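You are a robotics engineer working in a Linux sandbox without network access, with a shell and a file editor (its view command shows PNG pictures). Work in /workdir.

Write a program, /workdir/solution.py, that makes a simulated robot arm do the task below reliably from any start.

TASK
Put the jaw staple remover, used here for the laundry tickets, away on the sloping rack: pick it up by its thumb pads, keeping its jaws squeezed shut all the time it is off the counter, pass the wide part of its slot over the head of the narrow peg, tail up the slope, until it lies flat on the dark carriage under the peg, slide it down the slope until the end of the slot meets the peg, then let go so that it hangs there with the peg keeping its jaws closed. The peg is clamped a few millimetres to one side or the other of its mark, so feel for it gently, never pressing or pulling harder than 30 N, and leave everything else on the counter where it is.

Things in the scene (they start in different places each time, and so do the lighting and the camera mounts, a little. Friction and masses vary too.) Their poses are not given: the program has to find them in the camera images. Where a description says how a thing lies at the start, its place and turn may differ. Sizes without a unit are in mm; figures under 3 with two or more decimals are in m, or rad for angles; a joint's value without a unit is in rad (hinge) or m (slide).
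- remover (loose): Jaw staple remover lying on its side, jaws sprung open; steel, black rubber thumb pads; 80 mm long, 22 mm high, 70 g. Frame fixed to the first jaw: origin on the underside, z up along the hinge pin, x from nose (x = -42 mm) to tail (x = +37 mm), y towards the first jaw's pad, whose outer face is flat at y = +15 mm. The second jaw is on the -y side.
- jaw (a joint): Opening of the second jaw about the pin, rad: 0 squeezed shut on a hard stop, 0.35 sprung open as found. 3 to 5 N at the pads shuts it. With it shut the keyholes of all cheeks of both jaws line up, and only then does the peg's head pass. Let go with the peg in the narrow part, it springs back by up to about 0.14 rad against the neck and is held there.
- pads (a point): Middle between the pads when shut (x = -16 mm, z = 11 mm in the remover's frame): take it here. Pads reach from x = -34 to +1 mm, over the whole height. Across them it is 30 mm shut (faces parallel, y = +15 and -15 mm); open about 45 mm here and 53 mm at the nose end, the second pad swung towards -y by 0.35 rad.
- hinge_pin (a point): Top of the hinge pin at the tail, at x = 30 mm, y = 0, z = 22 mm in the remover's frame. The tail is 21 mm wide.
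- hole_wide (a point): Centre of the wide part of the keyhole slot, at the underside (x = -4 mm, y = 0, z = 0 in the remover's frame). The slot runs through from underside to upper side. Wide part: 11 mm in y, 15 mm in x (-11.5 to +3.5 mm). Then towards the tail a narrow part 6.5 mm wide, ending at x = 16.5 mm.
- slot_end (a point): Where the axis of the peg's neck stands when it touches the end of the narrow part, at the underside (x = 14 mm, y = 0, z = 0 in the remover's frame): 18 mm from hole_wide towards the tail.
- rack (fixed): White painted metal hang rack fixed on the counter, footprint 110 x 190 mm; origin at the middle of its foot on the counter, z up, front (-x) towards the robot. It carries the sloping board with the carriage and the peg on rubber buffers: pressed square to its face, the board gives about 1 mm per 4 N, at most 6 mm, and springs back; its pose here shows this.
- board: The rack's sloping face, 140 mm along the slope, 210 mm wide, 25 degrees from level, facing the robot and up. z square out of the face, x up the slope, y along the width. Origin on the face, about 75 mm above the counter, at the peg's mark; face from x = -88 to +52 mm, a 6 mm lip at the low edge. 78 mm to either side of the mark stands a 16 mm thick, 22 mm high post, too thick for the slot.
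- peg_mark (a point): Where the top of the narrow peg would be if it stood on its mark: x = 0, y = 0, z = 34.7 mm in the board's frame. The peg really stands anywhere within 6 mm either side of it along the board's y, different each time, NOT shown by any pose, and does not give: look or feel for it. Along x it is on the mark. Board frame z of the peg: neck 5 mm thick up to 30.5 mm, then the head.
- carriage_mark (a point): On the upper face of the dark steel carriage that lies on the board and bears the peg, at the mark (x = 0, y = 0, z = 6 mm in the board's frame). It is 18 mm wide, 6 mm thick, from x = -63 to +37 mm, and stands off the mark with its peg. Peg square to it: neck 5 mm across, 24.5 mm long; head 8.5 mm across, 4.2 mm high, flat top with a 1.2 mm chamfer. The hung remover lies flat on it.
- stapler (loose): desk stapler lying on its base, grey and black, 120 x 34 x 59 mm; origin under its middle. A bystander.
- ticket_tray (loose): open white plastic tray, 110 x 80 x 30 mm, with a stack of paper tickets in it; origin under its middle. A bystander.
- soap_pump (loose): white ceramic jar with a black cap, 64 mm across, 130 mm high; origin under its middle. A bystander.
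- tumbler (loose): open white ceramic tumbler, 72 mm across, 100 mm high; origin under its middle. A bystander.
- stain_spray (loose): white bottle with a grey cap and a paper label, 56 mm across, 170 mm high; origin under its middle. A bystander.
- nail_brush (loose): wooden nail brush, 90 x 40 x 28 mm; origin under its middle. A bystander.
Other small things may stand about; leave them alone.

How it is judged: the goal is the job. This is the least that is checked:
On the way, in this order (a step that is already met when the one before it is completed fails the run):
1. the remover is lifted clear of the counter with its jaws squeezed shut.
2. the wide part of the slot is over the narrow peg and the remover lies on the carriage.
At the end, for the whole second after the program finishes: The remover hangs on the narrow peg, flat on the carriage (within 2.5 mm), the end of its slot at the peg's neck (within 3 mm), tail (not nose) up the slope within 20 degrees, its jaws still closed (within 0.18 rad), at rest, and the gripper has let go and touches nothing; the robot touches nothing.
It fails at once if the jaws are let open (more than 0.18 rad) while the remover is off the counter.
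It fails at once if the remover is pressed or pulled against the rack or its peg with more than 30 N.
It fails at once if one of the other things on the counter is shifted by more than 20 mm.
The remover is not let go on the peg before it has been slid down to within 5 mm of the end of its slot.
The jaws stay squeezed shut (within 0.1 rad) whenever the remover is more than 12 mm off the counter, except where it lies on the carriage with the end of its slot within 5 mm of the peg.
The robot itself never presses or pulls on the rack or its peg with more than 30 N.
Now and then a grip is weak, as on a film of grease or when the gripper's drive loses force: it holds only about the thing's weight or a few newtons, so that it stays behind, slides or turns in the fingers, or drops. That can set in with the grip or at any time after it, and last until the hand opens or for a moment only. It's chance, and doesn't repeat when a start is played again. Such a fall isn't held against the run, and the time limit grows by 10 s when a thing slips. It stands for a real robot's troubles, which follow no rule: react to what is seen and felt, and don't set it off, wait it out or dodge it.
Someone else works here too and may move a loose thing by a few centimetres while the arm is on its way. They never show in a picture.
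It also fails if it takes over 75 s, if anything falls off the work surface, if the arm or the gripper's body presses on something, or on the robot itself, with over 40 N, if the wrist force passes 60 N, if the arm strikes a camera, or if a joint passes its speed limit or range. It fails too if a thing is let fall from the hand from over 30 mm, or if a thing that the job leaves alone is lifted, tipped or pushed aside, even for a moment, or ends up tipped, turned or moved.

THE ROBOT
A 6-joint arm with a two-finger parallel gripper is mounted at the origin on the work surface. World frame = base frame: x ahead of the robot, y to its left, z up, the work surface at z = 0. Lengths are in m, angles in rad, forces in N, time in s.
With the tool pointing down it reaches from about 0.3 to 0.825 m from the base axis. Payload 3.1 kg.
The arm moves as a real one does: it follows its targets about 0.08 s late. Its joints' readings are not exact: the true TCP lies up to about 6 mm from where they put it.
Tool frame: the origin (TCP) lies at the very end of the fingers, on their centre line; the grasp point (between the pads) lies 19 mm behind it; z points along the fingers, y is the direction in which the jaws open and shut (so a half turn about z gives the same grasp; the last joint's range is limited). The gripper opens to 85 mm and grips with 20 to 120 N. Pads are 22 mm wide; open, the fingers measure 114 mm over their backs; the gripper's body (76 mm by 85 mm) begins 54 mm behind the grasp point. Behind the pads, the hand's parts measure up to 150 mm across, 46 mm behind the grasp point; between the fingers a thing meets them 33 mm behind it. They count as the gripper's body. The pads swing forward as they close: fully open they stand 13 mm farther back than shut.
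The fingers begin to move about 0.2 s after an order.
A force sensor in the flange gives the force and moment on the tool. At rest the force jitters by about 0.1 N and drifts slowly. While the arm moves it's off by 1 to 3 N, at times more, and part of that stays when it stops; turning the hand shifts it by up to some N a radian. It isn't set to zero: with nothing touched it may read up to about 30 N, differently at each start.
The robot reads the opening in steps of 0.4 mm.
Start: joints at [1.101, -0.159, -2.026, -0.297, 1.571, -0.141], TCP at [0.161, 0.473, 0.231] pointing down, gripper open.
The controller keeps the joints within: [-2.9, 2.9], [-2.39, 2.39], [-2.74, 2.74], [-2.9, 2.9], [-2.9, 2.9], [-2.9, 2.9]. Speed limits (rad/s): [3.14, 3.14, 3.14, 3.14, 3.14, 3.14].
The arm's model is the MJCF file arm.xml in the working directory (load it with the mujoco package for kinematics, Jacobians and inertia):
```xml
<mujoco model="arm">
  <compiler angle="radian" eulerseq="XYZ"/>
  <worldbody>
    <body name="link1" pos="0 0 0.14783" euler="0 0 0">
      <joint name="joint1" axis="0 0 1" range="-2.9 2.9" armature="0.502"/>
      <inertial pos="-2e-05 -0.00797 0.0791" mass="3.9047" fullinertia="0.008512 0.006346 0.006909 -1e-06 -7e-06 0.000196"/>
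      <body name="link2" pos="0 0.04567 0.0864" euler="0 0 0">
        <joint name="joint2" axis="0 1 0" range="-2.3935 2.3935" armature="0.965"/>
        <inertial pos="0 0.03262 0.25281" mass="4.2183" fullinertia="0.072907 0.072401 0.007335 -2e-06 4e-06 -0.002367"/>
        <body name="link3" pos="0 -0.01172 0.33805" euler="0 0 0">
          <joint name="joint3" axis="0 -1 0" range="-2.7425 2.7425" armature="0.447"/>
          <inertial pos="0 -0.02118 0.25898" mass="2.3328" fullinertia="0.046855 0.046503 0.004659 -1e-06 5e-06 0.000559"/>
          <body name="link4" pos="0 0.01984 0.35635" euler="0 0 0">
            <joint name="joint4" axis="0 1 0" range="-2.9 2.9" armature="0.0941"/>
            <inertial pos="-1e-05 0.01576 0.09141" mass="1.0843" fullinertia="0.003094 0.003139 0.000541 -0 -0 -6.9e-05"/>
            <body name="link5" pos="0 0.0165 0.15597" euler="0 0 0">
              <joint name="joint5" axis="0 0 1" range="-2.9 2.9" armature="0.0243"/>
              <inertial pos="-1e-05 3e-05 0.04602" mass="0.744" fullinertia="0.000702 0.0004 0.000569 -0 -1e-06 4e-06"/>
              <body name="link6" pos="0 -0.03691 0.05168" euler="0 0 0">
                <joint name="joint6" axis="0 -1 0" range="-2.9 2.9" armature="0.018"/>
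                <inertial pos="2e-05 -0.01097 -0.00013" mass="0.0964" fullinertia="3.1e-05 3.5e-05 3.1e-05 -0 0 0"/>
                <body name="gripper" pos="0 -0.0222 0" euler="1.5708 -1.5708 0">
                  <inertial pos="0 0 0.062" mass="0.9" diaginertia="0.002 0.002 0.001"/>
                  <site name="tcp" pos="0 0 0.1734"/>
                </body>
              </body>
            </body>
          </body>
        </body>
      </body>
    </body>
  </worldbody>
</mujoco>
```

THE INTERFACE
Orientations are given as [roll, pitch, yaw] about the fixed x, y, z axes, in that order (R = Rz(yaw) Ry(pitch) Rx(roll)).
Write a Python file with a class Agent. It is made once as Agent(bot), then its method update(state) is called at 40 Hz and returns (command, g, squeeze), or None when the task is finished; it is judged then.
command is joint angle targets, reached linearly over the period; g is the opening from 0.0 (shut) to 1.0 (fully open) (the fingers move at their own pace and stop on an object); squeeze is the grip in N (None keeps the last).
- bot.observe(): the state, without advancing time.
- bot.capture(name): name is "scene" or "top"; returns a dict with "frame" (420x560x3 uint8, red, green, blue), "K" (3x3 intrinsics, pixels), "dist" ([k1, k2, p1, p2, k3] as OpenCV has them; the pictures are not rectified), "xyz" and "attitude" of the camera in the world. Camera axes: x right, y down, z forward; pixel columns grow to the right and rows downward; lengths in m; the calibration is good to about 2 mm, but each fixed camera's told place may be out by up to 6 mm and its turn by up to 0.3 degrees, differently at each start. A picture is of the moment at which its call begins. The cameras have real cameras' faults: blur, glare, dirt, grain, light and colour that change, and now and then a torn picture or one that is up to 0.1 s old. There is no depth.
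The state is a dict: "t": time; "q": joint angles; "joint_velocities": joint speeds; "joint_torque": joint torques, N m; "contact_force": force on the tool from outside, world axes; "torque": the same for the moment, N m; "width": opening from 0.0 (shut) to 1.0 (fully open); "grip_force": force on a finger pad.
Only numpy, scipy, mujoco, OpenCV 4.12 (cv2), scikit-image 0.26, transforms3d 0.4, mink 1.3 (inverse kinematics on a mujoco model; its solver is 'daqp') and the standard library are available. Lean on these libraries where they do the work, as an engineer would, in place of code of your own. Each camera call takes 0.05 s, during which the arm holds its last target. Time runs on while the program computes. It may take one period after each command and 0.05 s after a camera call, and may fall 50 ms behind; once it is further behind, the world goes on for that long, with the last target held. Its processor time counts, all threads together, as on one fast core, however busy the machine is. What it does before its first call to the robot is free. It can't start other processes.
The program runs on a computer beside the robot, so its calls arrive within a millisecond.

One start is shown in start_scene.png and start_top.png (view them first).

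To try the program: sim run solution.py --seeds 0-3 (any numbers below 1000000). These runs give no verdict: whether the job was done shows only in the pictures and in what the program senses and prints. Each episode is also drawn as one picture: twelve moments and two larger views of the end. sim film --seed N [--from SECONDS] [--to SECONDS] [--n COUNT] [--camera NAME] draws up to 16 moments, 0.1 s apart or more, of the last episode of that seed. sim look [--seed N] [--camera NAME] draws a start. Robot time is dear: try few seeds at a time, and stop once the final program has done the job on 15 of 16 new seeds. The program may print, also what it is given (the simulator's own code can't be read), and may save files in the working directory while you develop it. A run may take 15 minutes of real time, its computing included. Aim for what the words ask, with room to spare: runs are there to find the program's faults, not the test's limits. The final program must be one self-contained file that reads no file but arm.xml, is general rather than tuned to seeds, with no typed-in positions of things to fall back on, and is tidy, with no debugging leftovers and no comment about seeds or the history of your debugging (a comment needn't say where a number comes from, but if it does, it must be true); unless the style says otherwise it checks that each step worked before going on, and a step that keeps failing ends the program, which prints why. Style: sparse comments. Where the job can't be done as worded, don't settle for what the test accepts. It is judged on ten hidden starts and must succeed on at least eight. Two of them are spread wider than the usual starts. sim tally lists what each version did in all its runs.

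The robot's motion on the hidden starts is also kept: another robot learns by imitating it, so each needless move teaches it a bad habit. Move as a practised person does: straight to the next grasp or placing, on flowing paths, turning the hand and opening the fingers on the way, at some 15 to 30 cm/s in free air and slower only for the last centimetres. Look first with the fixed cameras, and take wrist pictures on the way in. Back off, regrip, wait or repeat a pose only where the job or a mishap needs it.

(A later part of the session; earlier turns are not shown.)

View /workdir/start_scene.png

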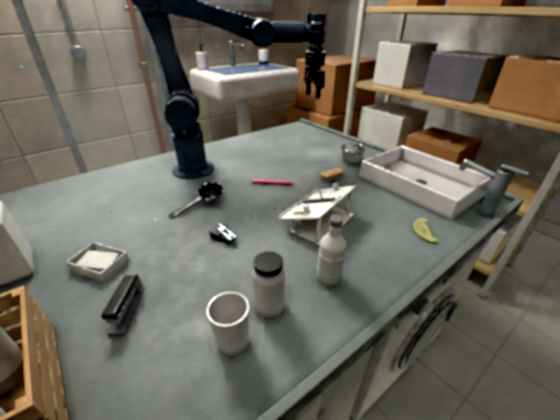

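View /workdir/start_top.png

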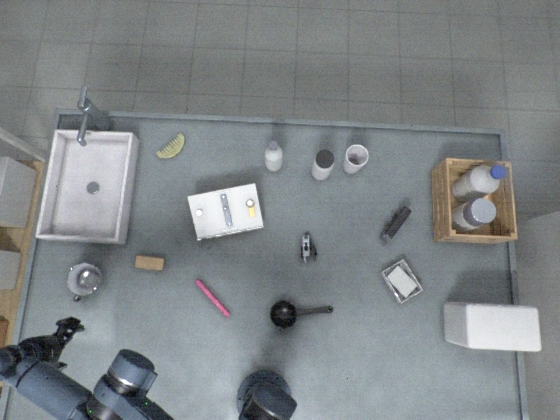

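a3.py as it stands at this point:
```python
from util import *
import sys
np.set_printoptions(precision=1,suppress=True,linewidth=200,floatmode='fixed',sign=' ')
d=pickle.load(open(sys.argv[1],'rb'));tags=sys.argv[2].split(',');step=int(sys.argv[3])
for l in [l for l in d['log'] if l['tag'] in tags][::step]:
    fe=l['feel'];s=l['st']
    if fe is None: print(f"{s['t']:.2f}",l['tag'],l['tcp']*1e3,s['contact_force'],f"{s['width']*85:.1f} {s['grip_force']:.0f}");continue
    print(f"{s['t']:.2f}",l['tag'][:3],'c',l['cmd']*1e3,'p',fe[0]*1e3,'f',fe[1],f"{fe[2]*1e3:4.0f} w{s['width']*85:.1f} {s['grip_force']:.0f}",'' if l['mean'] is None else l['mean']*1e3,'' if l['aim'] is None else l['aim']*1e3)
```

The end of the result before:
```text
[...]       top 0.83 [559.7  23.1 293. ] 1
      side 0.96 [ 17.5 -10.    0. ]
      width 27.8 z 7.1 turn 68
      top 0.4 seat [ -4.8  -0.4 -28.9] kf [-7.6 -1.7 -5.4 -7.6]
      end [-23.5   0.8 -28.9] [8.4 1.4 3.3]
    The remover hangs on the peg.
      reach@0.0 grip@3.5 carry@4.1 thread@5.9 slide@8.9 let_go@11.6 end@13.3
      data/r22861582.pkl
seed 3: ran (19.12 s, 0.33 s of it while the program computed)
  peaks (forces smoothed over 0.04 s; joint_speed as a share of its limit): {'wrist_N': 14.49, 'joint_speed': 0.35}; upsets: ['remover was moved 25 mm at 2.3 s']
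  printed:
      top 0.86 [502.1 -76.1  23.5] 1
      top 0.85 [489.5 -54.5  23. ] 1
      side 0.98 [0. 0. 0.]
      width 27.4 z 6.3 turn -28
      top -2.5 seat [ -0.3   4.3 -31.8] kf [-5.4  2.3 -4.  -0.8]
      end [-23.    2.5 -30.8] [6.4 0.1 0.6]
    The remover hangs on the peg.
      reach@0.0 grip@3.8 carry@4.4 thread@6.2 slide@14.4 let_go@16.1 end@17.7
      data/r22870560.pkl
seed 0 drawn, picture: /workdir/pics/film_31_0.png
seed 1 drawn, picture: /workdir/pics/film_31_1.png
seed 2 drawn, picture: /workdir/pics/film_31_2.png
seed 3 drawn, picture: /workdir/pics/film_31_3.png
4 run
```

```bash
cd /workdir; python a3.py data/r22846370.pkl reach,grip 1 | tail -50; python a3.py data/r22870560.pkl thread,slide 4;  python a3.py data/r22861582.pkl thread,slide 3; sim film --seed 1 --from 3.3 --to 4.5 --n 4
```

View /workdir/pics/film_31_0.png

```text
3.23 reach [ 468.9 -144.0   94.2] [-0.9 -7.8 -4.1] 76.0 0
3.26 reach [ 470.7 -147.7   88.5] [-0.9 -7.6 -3.4] 76.0 0
3.28 reach [ 472.2 -150.9   82.5] [-1.0 -7.3 -3.5] 76.0 0
3.36 reach [ 472.6 -157.7   66.8] [-4.0 -7.2 -7.6] 76.0 0
3.38 reach [ 473.8 -158.4   64.9] [-4.3 -6.8 -4.1] 76.0 0
3.41 reach [ 476.8 -159.3   63.4] [-0.6 -7.6 -0.0] 76.0 0
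3.43 reach [ 479.0 -160.3   60.3] [-0.4 -7.7  0.1] 76.0 0
3.46 reach [ 480.1 -160.9   55.6] [-1.1 -8.0 -0.9] 76.0 0
3.48 reach [ 480.5 -161.2   50.2] [-0.7 -7.2 -3.7] 76.0 0
3.51 reach [ 480.7 -161.6   44.8] [-2.6 -6.7 -3.6] 76.0 0
3.53 reach [ 480.9 -162.2   39.9] [-2.9 -7.1 -4.4] 76.0 0
3.56 reach [ 481.2 -163.0   35.4] [-2.1 -7.6 -3.9] 76.0 0
3.58 reach [ 481.5 -163.7   31.2] [-2.1 -7.5 -4.4] 76.0 0
3.61 reach [ 481.5 -164.4   27.2] [-1.6 -7.4 -4.4] 76.0 0
3.63 reach [ 481.6 -165.0   23.5] [-1.5 -7.8 -4.4] 76.0 0
3.66 reach [ 481.7 -165.6   20.1] [-2.2 -7.5 -4.3] 76.0 0
3.68 reach [ 481.7 -166.1   17.0] [-2.0 -7.4 -4.6] 76.0 0
3.71 reach [ 481.7 -166.6   14.2] [-1.5 -7.3 -4.1] 76.0 0
3.73 reach [ 481.7 -167.0   11.6] [-1.6 -7.3 -3.9] 76.0 0
3.76 reach [ 481.7 -167.3    9.3] [-1.7 -7.0 -4.7] 76.0 0
3.78 reach [ 482.0 -167.7    7.7] [-3.0 -6.0  0.5] 76.0 3
3.81 reach [ 482.9 -168.5    7.0] [-2.6 -6.8  0.5] 76.0 2
3.83 reach [ 484.0 -169.2    6.6] [-1.8 -7.1  0.7] 76.0 2
3.86 reach [ 484.7 -169.8    6.3] [-1.7 -7.2  1.6] 76.0 3
3.88 grip [ 485.3 -170.3    6.0] [-1.4 -7.5  2.0] 76.0 3
3.91 grip [ 485.7 -170.7    5.8] [-1.7 -7.5  2.8] 76.0 3
3.93 grip [ 486.1 -171.0    5.6] [-1.0 -7.4  2.5] 76.0 3
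3.96 grip [ 486.4 -171.2    5.5] [-1.4 -7.8  2.5] 76.0 3
3.98 grip [ 486.6 -171.2    5.5] [-1.4 -7.8  2.6] 76.0 3
4.01 grip [ 486.8 -171.2    5.5] [-1.7 -7.8  2.2] 76.0 3
4.03 grip [ 486.9 -171.3    5.5] [-1.7 -8.2  2.2] 76.0 3
4.06 grip [ 487.0 -171.3    5.5] [-1.5 -7.9  2.2] 76.0 3
4.08 grip [ 487.1 -171.3    5.5] [-1.6 -8.0  2.2] 76.0 3
4.11 grip [ 487.5 -171.8    6.0] [-1.1 -9.3  6.0] 73.8 5
4.13 grip [ 488.3 -172.6    6.9] [-0.6 -9.5  8.0] 70.3 5
4.16 grip [ 489.0 -173.6    7.8] [ 0.5 -9.2 11.2] 66.9 7
4.18 grip [ 489.7 -174.7    8.6] [ 0.8 -8.9 11.7] 63.5 8
4.21 grip [ 490.3 -175.7    9.4] [ 0.3 -9.9 11.4] 59.7 8
4.23 grip [ 491.0 -176.4   10.3] [ -1.8 -12.0  12.5] 56.3 8
4.26 grip [ 491.7 -176.7   11.0] [ -3.2 -10.8  14.1] 52.5 8
4.28 grip [ 492.1 -177.2   11.6] [ -4.5 -12.3  17.5] 48.7 11
4.31 grip [ 492.6 -177.8   12.1] [ -3.6 -13.6  20.5] 44.9 13
4.33 grip [ 493.0 -178.0   12.6] [ -4.8 -14.2  23.0] 41.1 15
4.36 grip [ 493.5 -178.3   13.2] [ -4.3 -14.4  23.3] 37.3 16
4.38 grip [ 494.1 -178.7   13.8] [ -5.3 -14.8  21.7] 33.1 16
4.41 grip [ 494.7 -179.1   14.4] [ -0.8 -17.9  19.0] 29.7 15
4.43 grip [ 495.2 -178.1   14.7] [-9.7 -2.9 31.6] 25.9 20
4.46 grip [ 494.7 -177.6   14.9] [ -3.5 -15.8  16.2] 24.0 37
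4.48 grip [ 494.1 -177.1   14.1] [-2.4 -9.6 15.6] 24.0 39
4.51 grip [ 493.6 -177.1   13.3] [-0.8 -7.9 13.4] 24.0 40
6.22 thr c [  0.0   0.0  13.5] p [-5.1  0.0 14.4] f [-0.1 -0.1 -0.2]    0 w27.4 39 [ 0.0  0.0  0.0  0.0] 
6.33 thr c [  0.0   0.0  11.5] p [-2.9 -0.0 12.2] f [-0.0 -0.0  0.2]    1 w27.4 39 [ 0.0  0.0  0.0  0.0] 
6.42 thr c [ 0.0  0.0  9.5] p [-1.5 -0.0 10.8] f [ 0.0  0.1  0.2]   -2 w27.4 39 [ 0.0  0.0  0.0  0.0] 
6.53 thr c [ 0.0  0.0  7.9] p [-0.8  0.1  9.1] f [-0.0  0.0  0.4]    7 w27.4 39 [ 0.0  0.0  0.0  0.0] 
6.62 thr c [ 0.0  0.0  6.7] p [-0.5  0.1  7.6] f [-0.0  0.0  0.4]   -4 w27.4 39 [ 0.0  0.0  0.0  0.0] 
6.72 thr c [ 0.0  0.0  5.6] p [-0.3  0.1  6.5] f [-0.0  0.0  0.3]    1 w27.4 39 [ 0.0  0.0  0.0  0.0] 
6.83 thr c [ 0.0  0.0  4.4] p [-0.2  0.1  5.4] f [-0.0 -0.0  0.2]    5 w27.4 39 [ 0.0  0.0  0.0  0.0] 
6.92 thr c [ 0.0  0.0  3.1] p [-0.1  0.1  4.2] f [-0.1  0.0  0.2]   -0 w27.4 39 [ 0.0  0.0  0.0  0.0] 
7.03 thr c [ 0.0  0.0  1.9] p [-0.1  0.1  3.0] f [-0.0  0.0  0.2]    1 w27.4 39 [ 0.0  0.0  0.0  0.0] 
7.12 thr c [ 0.0  0.0  0.7] p [-0.0  0.2  1.8] f [-0.0 -0.1 -0.2]  -13 w27.4 39 [ 0.0  0.0  0.0  0.0] 
7.22 thr c [ 0.0  0.0 -0.6] p [-0.0  0.2  0.6] f [ 0.0 -0.0 -0.2]  -10 w27.4 39 [ 0.0  0.0  0.0  0.0] 
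7.33 thr c [ 0.0  0.0 -1.8] p [-0.0  0.3 -0.7] f [-0.1 -0.1 -0.1]   -3 w27.4 39 [ 0.0  0.0  0.0  0.0] 
7.42 thr c [ 0.0  0.0 -3.1] p [-0.1  0.3 -1.9] f [-0.1 -0.0  0.1]    1 w27.4 39 [ 0.0  0.0  0.0  0.0] 
7.53 thr c [-0.0  0.0 -4.1] p [ 0.1  0.4 -3.0] f [-1.2 -0.2  2.2]    3 w27.4 39 [ 0.0  0.0  0.0  0.0] 
7.62 thr c [-0.2  0.3 -4.7] p [ 0.2  0.4 -3.7] f [-2.1 -0.4  4.4]  -12 w27.4 39 [-0.2  0.7  0.1  0.6] [-1.0  2.5]
7.72 thr c [-0.8  1.3 -4.9] p [ 0.2  0.4 -4.2] f [-2.2 -0.5  6.1]    1 w27.4 39 [-0.6  2.3  0.5  1.1] [-1.0  2.5]
7.83 thr c [-1.4  2.3 -5.1] p [ 0.1  0.4 -4.3] f [-1.9 -0.5  6.4]    4 w27.4 39 [-0.8  2.6  0.5  1.7] [-1.0  2.5]
7.92 thr c [-2.0  3.4 -5.2] p [ 0.1  0.5 -4.3] f [-1.2 -1.3  6.3]   -6 w27.4 39 [-1.3  2.5  0.0  1.7] [-1.0  2.5]
8.03 thr c [-2.5  4.5 -5.2] p [ 0.0  0.6 -4.5] f [-1.3 -1.2  7.1]   -8 w27.4 39 [-0.7  2.7  0.5  1.0] [-1.0  2.5]
8.12 thr c [-3.1  5.5 -5.3] p [ 0.0  0.6 -4.6] f [-1.5 -1.2  7.0]   -7 w27.4 39 [-0.9  2.7  0.4  1.1] [-1.0  2.5]
8.22 thr c [-3.6  6.6 -5.3] p [ 0.0  0.6 -4.6] f [-1.8 -1.3  7.0]  -11 w27.4 39 [-0.6  2.6  0.6  0.7] [-1.0  2.5]
8.32 thr c [-4.1  7.3 -7.1] p [-1.7  4.6 -5.4] f [-0.1 -0.1 -0.7]   -2 w27.4 39 [-1.0  2.8  0.3  1.0] [-1.0  2.5]
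8.43 thr c [ -4.1   7.1 -10.6] p [-3.3  4.7 -7.7] f [ 0.8 -2.2  1.1]  -25 w27.0 39 [-1.0  2.8  0.3  1.0] [-1.0  2.5]
8.53 thr c [ -4.1   6.8 -13.4] p [ -6.2   5.8 -12.0] f [ 0.9 -1.0  2.6]   -4 w27.0 40 [-1.3  2.7 -0.2  2.3] 
8.62 thr c [ -3.7   6.6 -13.4] p [ -6.2   6.0 -13.9] f [-3.5 -1.9  8.8]  -44 w27.0 41 [-1.0  2.7  0.0  2.0] [-1.5  3.0]
8.72 thr c [ -3.2   6.2 -13.0] p [ -5.9   6.2 -13.9] f [-4.3 -2.1  9.1]  -56 w27.0 41 [-0.5  2.5  0.4  1.6] [-1.5  3.0]
8.82 thr c [ -2.7   5.9 -12.6] p [ -5.7   6.2 -13.9] f [-5.0 -2.1  9.2]  -54 w27.0 40 [-0.6  2.6  0.3  1.7] [-1.5  3.0]
8.93 thr c [ -2.2   5.5 -12.3] p [ -5.5   6.3 -13.8] f [-4.8 -1.9  8.9]  -42 w27.0 40 [-0.8  2.7  0.2  2.4] [-1.5  3.0]
9.03 thr c [ -1.8   5.1 -11.9] p [ -5.3   6.3 -13.8] f [-5.2 -2.4  8.6]  -56 w27.0 40 [-1.1  2.7 -0.0  2.5] [-1.5  3.0]
9.12 thr c [ -1.3   4.7 -11.5] p [ -5.3   6.3 -14.0] f [-4.9 -2.4  9.6]  -56 w27.0 40 [-0.9  2.7  0.1  2.3] [-1.5  3.0]
9.22 thr c [ -0.9   4.3 -11.0] p [ -5.3   6.3 -14.1] f [-4.7 -2.8  9.7]  -52 w27.0 40 [-1.2  2.7 -0.1  2.2] [-1.5  3.0]
9.32 thr c [ -0.4   3.9 -10.5] p [ -5.3   6.3 -13.9] f [-5.0 -3.0  9.4]  -65 w27.0 40 [-1.5  2.7 -0.4  2.3] [-1.5  3.0]
9.43 thr c [  0.0   3.5 -10.2] p [ -5.2   6.3 -13.6] f [-5.0 -2.4  8.7]  -56 w27.0 40 [-1.6  2.7 -0.5  2.2] [-1.5  3.0]
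9.53 thr c [  0.5   3.1 -10.0] p [ -4.8   6.3 -13.4] f [-4.4 -1.6  7.8]  -33 w27.0 40 [-1.4  2.7 -0.3  2.9] [-1.5  3.0]
9.62 thr c [ 0.9  2.7 -9.9] p [ -4.3   6.2 -13.2] f [-3.9 -0.9  7.0]  -33 w27.0 40 [-2.1  2.6 -0.9  0.6] [-1.5  3.0]
9.72 thr c [  1.2   2.2 -10.0] p [ -3.9   6.2 -13.1] f [-3.4 -1.0  6.7]  -17 w27.0 40 [-2.0  2.6 -0.8  1.3] [-1.5  3.0]
9.82 thr c [  1.6   1.7 -10.0] p [ -3.6   6.3 -13.1] f [-3.8 -1.0  6.8]  -30 w27.0 40 [-2.0  2.6 -0.9  1.0] [-1.5  3.0]
9.93 thr c [  1.9   1.2 -10.0] p [ -3.4   6.2 -13.1] f [-3.6 -0.9  6.8]  -21 w27.0 40 [-2.1  2.6 -0.9  0.7] [-1.5  3.0]
10.03 thr c [  2.2   0.7 -10.0] p [ -3.2   6.2 -13.1] f [-3.9 -1.0  7.1]  -25 w27.0 40 [-2.1  2.6 -0.9  1.0] [-1.5  3.0]
10.12 thr c [  2.5   0.2 -10.0] p [ -3.0   6.2 -13.1] f [-3.8 -1.0  7.0]  -19 w27.0 40 [-2.0  2.6 -0.8  1.9] [-1.5  3.0]
10.22 thr c [  2.7  -0.4 -10.0] p [ -2.9   6.2 -13.2] f [-3.9 -1.0  7.2]  -26 w27.0 40 [-2.0  2.6 -0.8  1.8] [-1.5  3.0]
10.32 thr c [  3.0  -0.9 -10.0] p [ -2.8   6.2 -13.2] f [-3.9 -1.0  7.2]  -18 w27.0 40 [-2.0  2.6 -0.8  2.3] [-1.5  3.0]
10.43 thr c [  3.2  -1.5 -10.0] p [ -2.7   6.2 -13.1] f [-3.7 -0.9  6.8]  -22 w27.0 40 [-2.0  2.7 -0.8  3.0] [-1.5  3.0]
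10.53 thr c [  3.4  -2.1 -10.1] p [ -2.4   6.2 -12.9] f [-3.5 -0.8  6.5]  -12 w27.0 40 [-2.0  2.7 -0.8  3.0] [-1.5  3.0]
10.62 thr c [  3.5  -2.7 -10.2] p [ -2.3   6.2 -13.0] f [-3.4 -0.9  6.2]  -10 w27.0 40 [-2.0  2.6 -0.8  2.9] [-1.5  3.0]
10.72 thr c [  3.7  -3.2 -10.3] p [ -2.1   6.2 -12.9] f [-3.3 -0.2  5.6]  -22 w27.0 40 [-2.3  2.6 -1.0  1.5] [-1.5  3.0]
10.82 thr c [  3.8  -3.8 -10.5] p [ -1.9   6.1 -12.9] f [-3.2 -0.2  6.5]   -7 w27.0 40 [-2.1  2.7 -0.9  2.7] [-1.5  3.0]
10.93 thr c [  3.8  -4.4 -10.6] p [ -1.8   6.1 -12.9] f [-3.3 -0.2  6.6]   -1 w27.0 40 [-2.0  2.7 -0.8  3.6] [-1.5  3.0]
11.03 thr c [  3.9  -5.0 -10.7] p [ -1.7   6.1 -13.0] f [-3.4  0.0  6.6]   -4 w27.0 40 [-1.8  2.7 -0.7  4.6] [-1.5  3.0]
11.12 thr c [  3.9  -5.6 -10.8] p [ -1.5   6.0 -13.0] f [-2.8  1.0  6.3]    4 w27.0 40 [-1.9  2.8 -0.7  4.4] [-1.5  3.0]
11.22 thr c [  3.9  -6.2 -10.9] p [ -1.4   5.8 -13.0] f [-2.4  1.8  6.3]   11 w27.0 40 [-2.3  2.7 -1.0  3.6] [-1.5  3.0]
11.32 thr c [  3.9  -6.8 -11.1] p [ -1.3   5.4 -13.0] f [-1.5  2.5  5.3]   18 w27.0 40 [-2.6  2.8 -1.3  2.8] [-1.5  3.0]
11.43 thr c [  3.7  -7.1 -13.1] p [ -1.0   1.1 -13.7] f [-2.4 -0.4 -1.0]   18 w27.0 40 [-2.7  2.8 -1.3  2.9] [-1.5  3.0]
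11.53 thr c [  2.5  -6.5 -15.9] p [ -0.8   0.4 -14.7] f [-7.2  6.3  3.5]   74 w27.0 39 [-3.7  2.7 -2.5  2.9] 
11.62 thr c [  1.9  -5.9 -16.2] p [ -0.9   0.4 -15.9] f [-7.4  5.4  5.9]   89 w27.0 40 [-3.0  2.9 -1.9  3.4] [-1.0  2.5]
11.72 thr c [  1.2  -5.4 -16.3] p [ -0.8   0.4 -16.1] f [-8.7  5.4  6.5]   90 w27.0 40 [-2.6  3.4 -1.6  4.4] [-1.0  2.5]
11.82 thr c [  0.2  -4.8 -16.5] p [ -0.7   0.4 -16.0] f [-9.8  5.2  6.2]   99 w27.0 40 [-2.7  3.8 -1.7  5.2] [-1.0  2.5]
11.93 thr c [ -1.1  -4.2 -16.6] p [ -0.7   0.4 -16.0] f [-11.4   5.1   6.1]  112 w27.0 40 [-3.1  4.4 -2.1  6.3] [-1.0  3.5]
12.03 thr c [ -2.8  -3.5 -16.9] p [ -0.7   0.4 -15.9] f [-11.0   5.3   5.4]  102 w27.0 40 [-3.5  4.9 -2.5  7.0] [-1.0  4.5]
12.12 thr c [ -3.9  -2.8 -17.3] p [ -0.8   0.4 -15.5] f [-7.0  4.8  3.9]   81 w27.0 40 [-3.4  4.8 -2.4  7.4] [-1.0  4.5]
12.22 thr c [ -4.4  -2.6 -17.9] p [ -1.0   0.4 -15.5] f [-5.2  3.9  4.0]   63 w27.0 40 [-3.5  4.9 -2.5  5.8] [-1.0  4.5]
12.32 thr c [ -4.6  -2.2 -18.4] p [ -1.0   0.5 -15.8] f [-4.3  3.8  3.5]   54 w27.0 40 [-3.5  4.9 -2.5  5.3] [-1.0  4.5]
12.43 thr c [ -4.7  -2.1 -19.1] p [ -1.2   0.6 -16.3] f [-2.1  3.7  2.7]   46 w27.0 39 [-3.7  5.0 -2.5  4.3] [-1.0  4.5]
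12.53 thr c [ -4.7  -1.4 -21.2] p [ -1.5   0.6 -17.2] f [ 1.2  4.9  2.1]   42 w27.0 39 [-3.6  3.1 -2.6  4.3] 
12.62 thr c [ -4.5  -0.4 -24.7] p [ -3.7  -0.1 -20.4] f [ 1.2  4.0  1.7]   37 w27.0 41 [-3.6  3.1 -2.6  4.3] 
12.72 thr c [ -4.2  -0.1 -24.6] p [ -4.2  -0.1 -23.4] f [-0.8  2.9 10.3]   28 w27.0 41 [-6.2  3.0 -4.7  2.3] [-1.5  3.0]
12.82 thr c [ -3.8   0.4 -23.8] p [ -4.1  -0.1 -23.6] f [-2.3  1.8 11.4]   21 w27.0 41 [-6.3  2.7 -4.8  0.5] [-1.5  3.0]
12.93 thr c [ -3.4   0.8 -23.1] p [ -4.1  -0.0 -23.6] f [-2.3  1.1 10.8]   19 w27.0 41 [-6.4  2.8 -4.8  1.0] [-1.5  3.0]
13.03 thr c [ -3.0   1.3 -22.4] p [ -4.1   0.0 -23.6] f [-2.0  0.4 11.1]    3 w27.0 41 [-6.3  2.8 -4.7  0.6] [-1.5  3.0]
13.12 thr c [ -2.6   1.7 -21.7] p [ -4.1   0.1 -23.7] f [-1.9 -0.4 11.2]   -5 w27.0 41 [-5.7  2.8 -4.2 -1.5] [-1.5  3.0]
13.22 thr c [ -2.2   2.2 -21.1] p [ -4.1   0.1 -23.3] f [-2.1 -0.4 10.0]   -0 w27.0 40 [-5.4  2.8 -3.9 -2.6] [-1.5  3.0]
13.32 thr c [ -1.8   2.6 -20.7] p [ -4.1   0.1 -23.1] f [-2.4 -0.4  9.1]   -9 w27.0 40 [-5.3  2.8 -3.9 -3.1] [-1.5  3.0]
13.43 thr c [ -1.4   3.1 -20.4] p [ -4.0   0.1 -23.0] f [-2.9 -0.5  8.7]    3 w27.0 40 [-5.4  2.8 -3.9 -2.7] [-1.5  3.0]
13.53 thr c [ -1.0   3.5 -20.1] p [ -3.9   0.1 -22.9] f [-3.5 -0.6  8.2]   -2 w27.0 40 [-5.3  2.7 -3.8 -3.5] [-1.5  3.0]
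13.62 thr c [ -0.7   4.0 -20.0] p [ -3.8   0.2 -22.9] f [-3.7 -1.2  7.8]   -6 w27.0 40 [-5.3  2.7 -3.8 -3.6] [-1.5  3.0]
13.72 thr c [ -0.3   4.5 -19.9] p [ -3.4   0.5 -22.8] f [-3.1 -1.4  7.2]  -15 w27.0 40 [-5.4  2.7 -3.9 -3.3] [-1.5  3.0]
13.82 thr c [ -0.2   4.6 -22.5] p [ -3.6   2.7 -23.3] f [-0.4  0.0 -0.4]  -10 w27.0 40 [-5.4  2.3 -4.0 -0.8] [-1.5  3.0]
13.93 thr c [ -0.3   4.6 -25.9] p [ -1.3   3.4 -23.3] f [-1.2 -0.0  0.9]    6 w27.0 40 [-5.4  2.3 -4.0 -0.8] [-1.5  3.0]
14.03 thr c [ -0.5   4.6 -28.3] p [ -1.3   3.7 -26.3] f [-2.1 -0.2  1.2]   -4 w27.0 40 [-5.4  2.3 -4.0 -0.8] [-1.5  3.0]
14.12 thr c [ -0.7   4.6 -29.8] p [ -0.9   3.9 -28.3] f [-0.0  0.0 -0.2]    2 w27.0 40 [-5.4  2.3 -4.0 -0.8] [-1.5  3.0]
14.22 thr c [ -0.7   4.6 -31.0] p [ -0.4   4.1 -29.6] f [-0.0  0.0  0.0]    1 w27.0 40 [-5.4  2.3 -4.0 -0.8] [-1.5  3.0]
14.32 thr c [ -0.7   4.6 -32.2] p [ -0.4   4.2 -30.8] f [-0.8 -0.2  1.5]  -10 w27.0 40 [-5.4  2.3 -4.0 -0.8] [-1.5  3.0]
14.43 sli c [ -1.3   4.6 -32.7] p [ -0.3   4.3 -31.8] f [-2.2 -0.7  4.7]  -29 w27.0 40  
14.53 sli c [ -3.5   4.6 -32.5] p [ -0.1   4.3 -31.9] f [-2.3 -0.6  4.1]  -15 w27.0 40  
14.62 sli c [ -5.7   4.6 -32.5] p [  0.2   4.4 -31.1] f [ 0.7 -0.2  1.5]    4 w27.0 40  
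14.72 sli c [ -7.9   4.6 -32.7] p [ -2.5   4.5 -31.1] f [ 0.8 -0.0  2.5]    6 w27.0 40  
14.82 sli c [-10.1   4.6 -32.7] p [ -5.5   4.6 -31.4] f [ 1.5 -0.1  3.5]   12 w27.0 40  
14.93 sli c [-12.3   4.6 -32.5] p [ -8.4   4.6 -31.6] f [ 1.8 -0.1  4.1]    4 w27.0 40  
15.03 sli c [-13.7   4.5 -32.4] p [-10.6   4.5 -31.5] f [ 5.5  0.3  2.6]   18 w27.0 40  
15.12 sli c [-14.2   4.3 -32.3] p [-12.3   3.1 -31.8] f [ 2.7 -0.2  4.6]   -5 w27.0 40  
15.22 sli c [-15.1   4.3 -31.9] p [-13.6   2.7 -32.1] f [ 2.5 -0.1  6.2]   12 w27.0 40  
15.32 sli c [-16.0   4.3 -31.4] p [-15.0   2.7 -32.2] f [ 2.6 -0.0  6.6]   -3 w27.0 40  
15.43 sli c [-16.9   4.3 -30.8] p [-16.3   2.6 -32.4] f [ 2.9 -0.1  6.8]   10 w27.0 40  
15.53 sli c [-17.8   4.3 -30.3] p [-17.7   2.6 -32.5] f [ 3.0 -0.6  7.1]    6 w27.0 40  
15.62 sli c [-18.7   4.3 -29.6] p [-19.2   2.6 -32.6] f [ 3.3 -0.6  7.6]    1 w27.0 40  
15.72 sli c [-19.6   4.3 -29.1] p [-20.4   2.6 -32.3] f [ 3.1 -0.6  6.0]  -10 w27.0 40  
15.82 sli c [-20.5   4.3 -28.7] p [-21.7   2.6 -32.1] f [ 2.9 -0.6  5.7]  -11 w27.0 40  
15.93 sli c [-21.4   4.3 -28.3] p [-22.9   2.6 -31.9] f [ 2.9 -0.6  5.1]   -5 w27.0 40  
16.02 sli c [-21.9   4.3 -28.3] p [-23.0   2.5 -31.1] f [ 6.2  0.1  1.5]   18 w27.0 40  
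5.94 thr c [-0.0 -0.0 13.5] p [-1.9  4.6 16.9] f [ 0.1 -0.3 -0.1]    4 w27.8 39 [ 0.0  0.0  0.0  0.0] 
6.02 thr c [-0.0 -0.0 12.0] p [-1.4  3.9 14.3] f [ 0.0 -0.1 -0.2]    0 w27.8 39 [ 0.0  0.0  0.0  0.0] 
6.09 thr c [-0.0 -0.0 10.5] p [-0.9  3.8 12.9] f [-0.0  0.0  0.2]   -1 w27.8 39 [ 0.0  0.0  0.0  0.0] 
6.17 thr c [-0.0 -0.0  9.0] p [-0.7  3.6 11.5] f [-0.0  0.0  0.1]    2 w27.8 39 [ 0.0  0.0  0.0  0.0] 
6.24 thr c [-0.0 -0.0  7.9] p [-0.5  2.7  9.8] f [-0.0  0.0 -0.2]    6 w27.8 39 [ 0.0  0.0  0.0  0.0] 
6.32 thr c [-0.0 -0.0  6.9] p [-0.4  1.8  8.4] f [-0.0  0.1 -0.5]    5 w27.8 39 [ 0.0  0.0  0.0  0.0] 
6.39 thr c [-0.0 -0.0  5.8] p [-0.2  1.2  7.3] f [ 0.0  0.0 -0.6]   -8 w27.8 39 [ 0.0  0.0  0.0  0.0] 
6.47 thr c [-0.0 -0.0  4.9] p [-0.1  0.7  6.2] f [ 0.0  0.0  0.1]   -8 w27.8 39 [ 0.0  0.0  0.0  0.0] 
6.54 thr c [-0.0 -0.0  4.0] p [-0.1  0.4  5.2] f [-0.0 -0.0 -0.0]  -10 w27.8 39 [ 0.0  0.0  0.0  0.0] 
6.62 thr c [-0.0 -0.0  3.0] p [ 0.0  0.2  4.2] f [ 0.0 -0.0 -0.0]  -22 w27.8 39 [ 0.0  0.0  0.0  0.0] 
6.69 thr c [-0.0 -0.0  2.1] p [-0.0  0.1  3.2] f [ 0.1  0.0 -0.2]   -8 w27.8 39 [ 0.0  0.0  0.0  0.0] 
6.77 thr c [-0.0 -0.0  1.0] p [ 0.0  0.1  2.3] f [-0.0  0.1 -0.7]   -6 w27.8 39 [ 0.0  0.0  0.0  0.0] 
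6.84 thr c [-0.0 -0.0  0.1] p [ 0.0  0.0  1.3] f [-0.0  0.1 -0.1]    2 w27.8 39 [ 0.0  0.0  0.0  0.0] 
6.92 thr c [-0.0 -0.0 -0.8] p [ 0.1 -0.0  0.3] f [-0.3 -0.0  0.9]   -4 w27.8 39 [ 0.0  0.0  0.0  0.0] 
6.99 thr c [-0.0 -0.0 -1.5] p [ 0.3  0.1 -0.4] f [-1.2 -0.2  3.0]   -1 w27.8 39 [-0.0  0.2 -0.2  0.1] 
7.07 thr c [-0.1 -0.1 -1.9] p [ 0.4  0.1 -0.9] f [-1.7 -0.4  4.2]   -3 w27.8 39 [ 0.2 -0.4  0.4 -0.1] [-1.0 -2.5]
7.14 thr c [-0.4 -0.8 -2.2] p [ 0.4  0.1 -1.3] f [-1.9 -0.5  5.0]   -6 w27.8 39 [ 0.0  0.2 -0.2  0.0] [-1.0 -2.5]
7.22 thr c [-0.3 -0.5 -2.4] p [ 0.4  0.2 -1.4] f [-2.3 -0.4  5.6]   -6 w27.8 39 [-0.3  0.5 -0.5  0.3] [ 1.5  2.5]
7.29 thr c [-0.1  0.1 -2.5] p [ 0.4  0.1 -1.6] f [-1.6 -0.1  6.7]  -10 w27.8 39 [-1.9 -0.5 -0.2 -0.7] [-3.0 -2.0]
7.37 thr c [-0.7 -0.2 -2.6] p [ 0.4  0.1 -1.9] f [-2.0 -0.1  7.0]  -12 w27.8 39 [-2.3 -1.0  0.0 -1.4] [-3.0 -2.0]
7.44 thr c [-1.5 -0.6 -2.6] p [ 0.4  0.1 -1.9] f [-2.4 -0.2  6.5]  -11 w27.8 39 [-2.5 -1.4  0.3 -2.1] [-3.0 -2.0]
7.52 thr c [-2.3 -1.1 -2.7] p [ 0.6  0.1 -1.7] f [-3.5 -0.2  5.7]  -16 w27.8 39 [-2.6 -2.0  0.8 -2.1] [-3.0 -2.0]
7.59 thr c [-3.0 -1.6 -2.9] p [ 0.9  0.0 -1.3] f [-2.3  1.4  5.7]   -5 w27.8 39 [-5.2 -2.5  0.3 -2.7] [-3.0 -2.0]
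7.67 thr c [-3.9 -1.9 -3.2] p [ 0.4 -0.3 -1.1] f [ 0.8  2.8  4.8]   -7 w27.8 39 [-9.5 -1.4 -2.1 -6.6] [-6.0 -1.5]
7.74 thr c [-4.7 -2.0 -3.5] p [-0.5 -1.2 -1.3] f [ 2.0  1.5  4.8]    4 w27.8 39 [-9.9 -1.1 -2.5 -7.4] [-6.0 -1.5]
7.82 thr c [-4.9 -1.8 -5.4] p [-3.2 -1.6 -2.9] f [ 1.5  3.3  0.3]   13 w27.8 39 [-9.7 -0.9 -2.5 -8.2] [-6.0 -1.5]
7.89 thr c [-5.0 -1.3 -7.3] p [-4.3 -1.4 -4.6] f [ 1.6  4.6  2.6]   29 w27.8 39 [-8.1 -1.6 -5.4 -8.9] 
7.97 thr c [-4.9 -0.8 -9.3] p [-6.7 -1.7 -7.9] f [-0.2  2.7  1.3]    9 w27.8 39 [-7.9 -1.6 -5.2 -8.9] 
8.04 thr c [ -4.9  -0.6 -11.2] p [ -7.6  -2.6 -10.4] f [ 0.3  0.6  3.6]    9 w27.8 39 [-7.6 -1.7 -5.4 -7.6] 
8.12 thr c [ -4.9  -0.5 -13.8] p [ -8.6  -1.9 -13.2] f [-0.2  2.2  0.9]   26 w27.8 39 [-7.6 -1.7 -5.4 -7.6] 
8.19 thr c [ -4.9  -0.5 -16.4] p [ -7.5  -1.9 -15.0] f [-0.0  0.4 -0.0]   -2 w27.8 39 [-7.6 -1.7 -5.4 -7.6] 
8.27 thr c [ -4.9  -0.5 -19.1] p [ -6.8  -1.6 -17.2] f [ 0.0  0.1  0.1]  -16 w27.8 39 [-7.6 -1.7 -5.4 -7.6] 
8.34 thr c [ -4.9  -0.5 -21.7] p [ -6.1  -1.3 -19.3] f [ 0.0  0.2  0.4]    5 w27.8 39 [-7.6 -1.7 -5.4 -7.6] 
8.42 thr c [ -4.9  -0.5 -23.9] p [ -5.7  -1.1 -21.7] f [ 0.0  0.4 -0.2]    2 w27.8 39 [-7.6 -1.7 -5.4 -7.6] 
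8.49 thr c [ -4.9  -0.5 -25.4] p [ -5.7  -1.0 -24.0] f [ 0.0  0.1 -0.6]    3 w27.8 39 [-7.6 -1.7 -5.4 -7.6] 
8.57 thr c [ -4.9  -0.5 -26.4] p [ -5.5  -0.8 -25.6] f [ 0.0  0.1 -0.4]  -15 w27.8 39 [-7.6 -1.7 -5.4 -7.6] 
8.64 thr c [ -4.9  -0.5 -27.3] p [ -5.3  -0.7 -26.5] f [ 0.0  0.1 -0.1]   -2 w27.8 39 [-7.6 -1.7 -5.4 -7.6] 
8.72 thr c [ -4.9  -0.5 -28.2] p [ -5.1  -0.6 -27.2] f [ 0.0  0.0 -0.3]   -2 w27.8 39 [-7.6 -1.7 -5.4 -7.6] 
8.79 thr c [ -4.9  -0.5 -29.1] p [ -5.0  -0.6 -28.0] f [-0.6 -0.0  1.0]   -1 w27.8 39 [-7.6 -1.7 -5.4 -7.6] 
8.87 thr c [ -4.9  -0.5 -29.8] p [ -4.8  -0.4 -28.7] f [-1.6 -0.8  3.4]    8 w27.8 39 [-7.6 -1.7 -5.4 -7.6] 
8.94 sli c [ -6.6  -0.5 -29.7] p [ -4.7  -0.4 -29.2] f [-1.7 -0.7  3.9]    0 w27.8 39  
9.02 sli c [ -8.2  -0.5 -29.7] p [ -4.3  -0.2 -28.7] f [-1.4 -0.3  2.4]    6 w27.8 39  
9.09 sli c [ -9.9  -0.5 -29.9] p [ -4.0  -0.1 -28.1] f [ 0.4  0.0  0.9]  -12 w27.8 39  
9.17 sli c [-11.5  -0.5 -30.1] p [ -5.9  -0.4 -28.4] f [ 0.8  0.2  1.3]   -1 w27.8 39  
9.24 sli c [-13.2  -0.5 -30.3] p [ -8.0  -0.7 -28.6] f [ 1.2  0.3  1.7]  -10 w27.8 39  
9.32 sli c [-14.8  -0.5 -30.3] p [-10.0  -1.0 -28.8] f [ 1.7  0.2  3.3]  -12 w27.8 39  
9.39 sli c [-15.9  -0.5 -30.3] p [-11.4  -1.2 -28.8] f [ 6.2  1.4  2.2]   -8 w27.8 39  
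9.47 sli c [-15.3  -0.4 -30.4] p [-11.9  -1.2 -28.4] f [ 9.6  2.5  1.8]   28 w27.8 39  
9.54 sli c [-14.5  -0.2 -30.5] p [-12.0  -1.2 -28.4] f [ 8.8  2.8  1.7]   41 w27.8 39  
9.62 sli c [-13.8  -0.1 -30.6] p [-11.9  -1.2 -28.4] f [ 8.8  2.8  1.9]   48 w27.8 39  
9.69 sli c [-13.0  -0.0 -30.7] p [-12.0  -1.2 -28.5] f [ 9.8  3.0  2.6]   44 w27.8 39  
9.77 sli c [-13.1   0.0 -30.7] p [-11.9  -1.1 -28.8] f [ 6.7  2.2  3.2]   54 w27.8 39  
9.84 sli c [-13.6   0.1 -30.6] p [-11.9  -1.1 -28.8] f [ 6.6  2.2  3.6]   49 w27.8 39  
9.92 sli c [-14.0   0.2 -30.5] p [-11.9  -1.1 -28.8] f [ 6.6  2.2  3.4]   53 w27.8 39  
9.99 sli c [-14.5   0.3 -30.5] p [-11.9  -1.1 -28.8] f [ 6.6  2.2  3.5]   57 w27.8 39  
10.07 sli c [-14.9   0.5 -30.4] p [-11.9  -1.1 -28.8] f [ 6.9  1.4  3.4]   53 w27.8 39  
10.14 sli c [-15.1   0.7 -30.4] p [-11.9  -1.0 -28.8] f [ 7.0  0.9  3.0]   42 w27.8 39  
10.22 sli c [-15.4   0.9 -30.4] p [-11.9  -1.0 -28.8] f [ 6.9  1.0  3.2]   65 w27.8 39  
10.29 sli c [-15.6   1.2 -30.4] p [-11.9  -1.0 -28.8] f [ 7.0  1.0  2.8]   59 w27.8 39  
10.37 sli c [-15.8   1.5 -30.4] p [-11.9  -1.0 -28.8] f [ 6.9  1.0  3.2]   58 w27.8 39  
10.44 sli c [-16.0   1.9 -30.4] p [-11.9  -1.0 -28.8] f [ 7.0  1.0  3.0]   67 w27.8 39  
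10.52 sli c [-16.2   2.2 -30.4] p [-11.9  -1.0 -28.8] f [ 7.0  1.0  2.8]   59 w27.8 39  
10.59 sli c [-16.5   2.6 -30.4] p [-11.9  -1.0 -28.8] f [ 6.9  1.0  3.2]   61 w27.8 39  
10.67 sli c [-16.5   2.9 -30.4] p [-11.9  -1.0 -28.7] f [ 8.0  1.2  2.6]   57 w27.8 39  
10.74 sli c [-16.1   3.2 -30.4] p [-12.0  -1.0 -28.8] f [ 8.4  1.6  2.7]   45 w27.8 39  
10.82 sli c [-16.7   3.5 -30.4] p [-12.4  -0.4 -28.9] f [ 5.1  1.7  3.8]   41 w27.8 39  
10.89 sli c [-18.3   3.5 -30.2] p [-13.4   0.1 -29.1] f [ 3.0  0.7  5.0]   21 w27.8 39  
10.97 sli c [-19.3   3.5 -29.9] p [-15.7   0.4 -29.6] f [ 3.2  0.1  6.1]    2 w27.8 39  
11.04 sli c [-20.0   3.5 -29.5] p [-17.1   0.5 -29.8] f [ 3.5  0.2  6.8]   -4 w27.8 39  
11.12 sli c [-20.7   3.5 -29.0] p [-18.2   0.6 -29.9] f [ 3.8  0.2  7.7]   -4 w27.8 39  
11.19 sli c [-21.4   3.5 -28.5] p [-19.3   0.6 -30.1] f [ 4.2  0.3  8.3]    2 w27.8 39  
11.27 sli c [-22.0   3.5 -27.8] p [-20.4   0.7 -30.2] f [ 4.7  0.5  8.9]    8 w27.8 39  
11.34 sli c [-22.7   3.5 -27.2] p [-21.5   0.7 -30.1] f [ 4.5  0.6  8.1]   19 w27.8 39  
11.42 sli c [-23.4   3.5 -26.7] p [-22.6   0.8 -29.9] f [ 4.2  0.7  7.4]   13 w27.8 39  
11.49 sli c [-23.9   3.6 -26.3] p [-23.4   0.8 -29.5] f [ 6.4  1.1  5.2]   29 w27.8 39  
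picture: /workdir/pics/part_1_1.png
```

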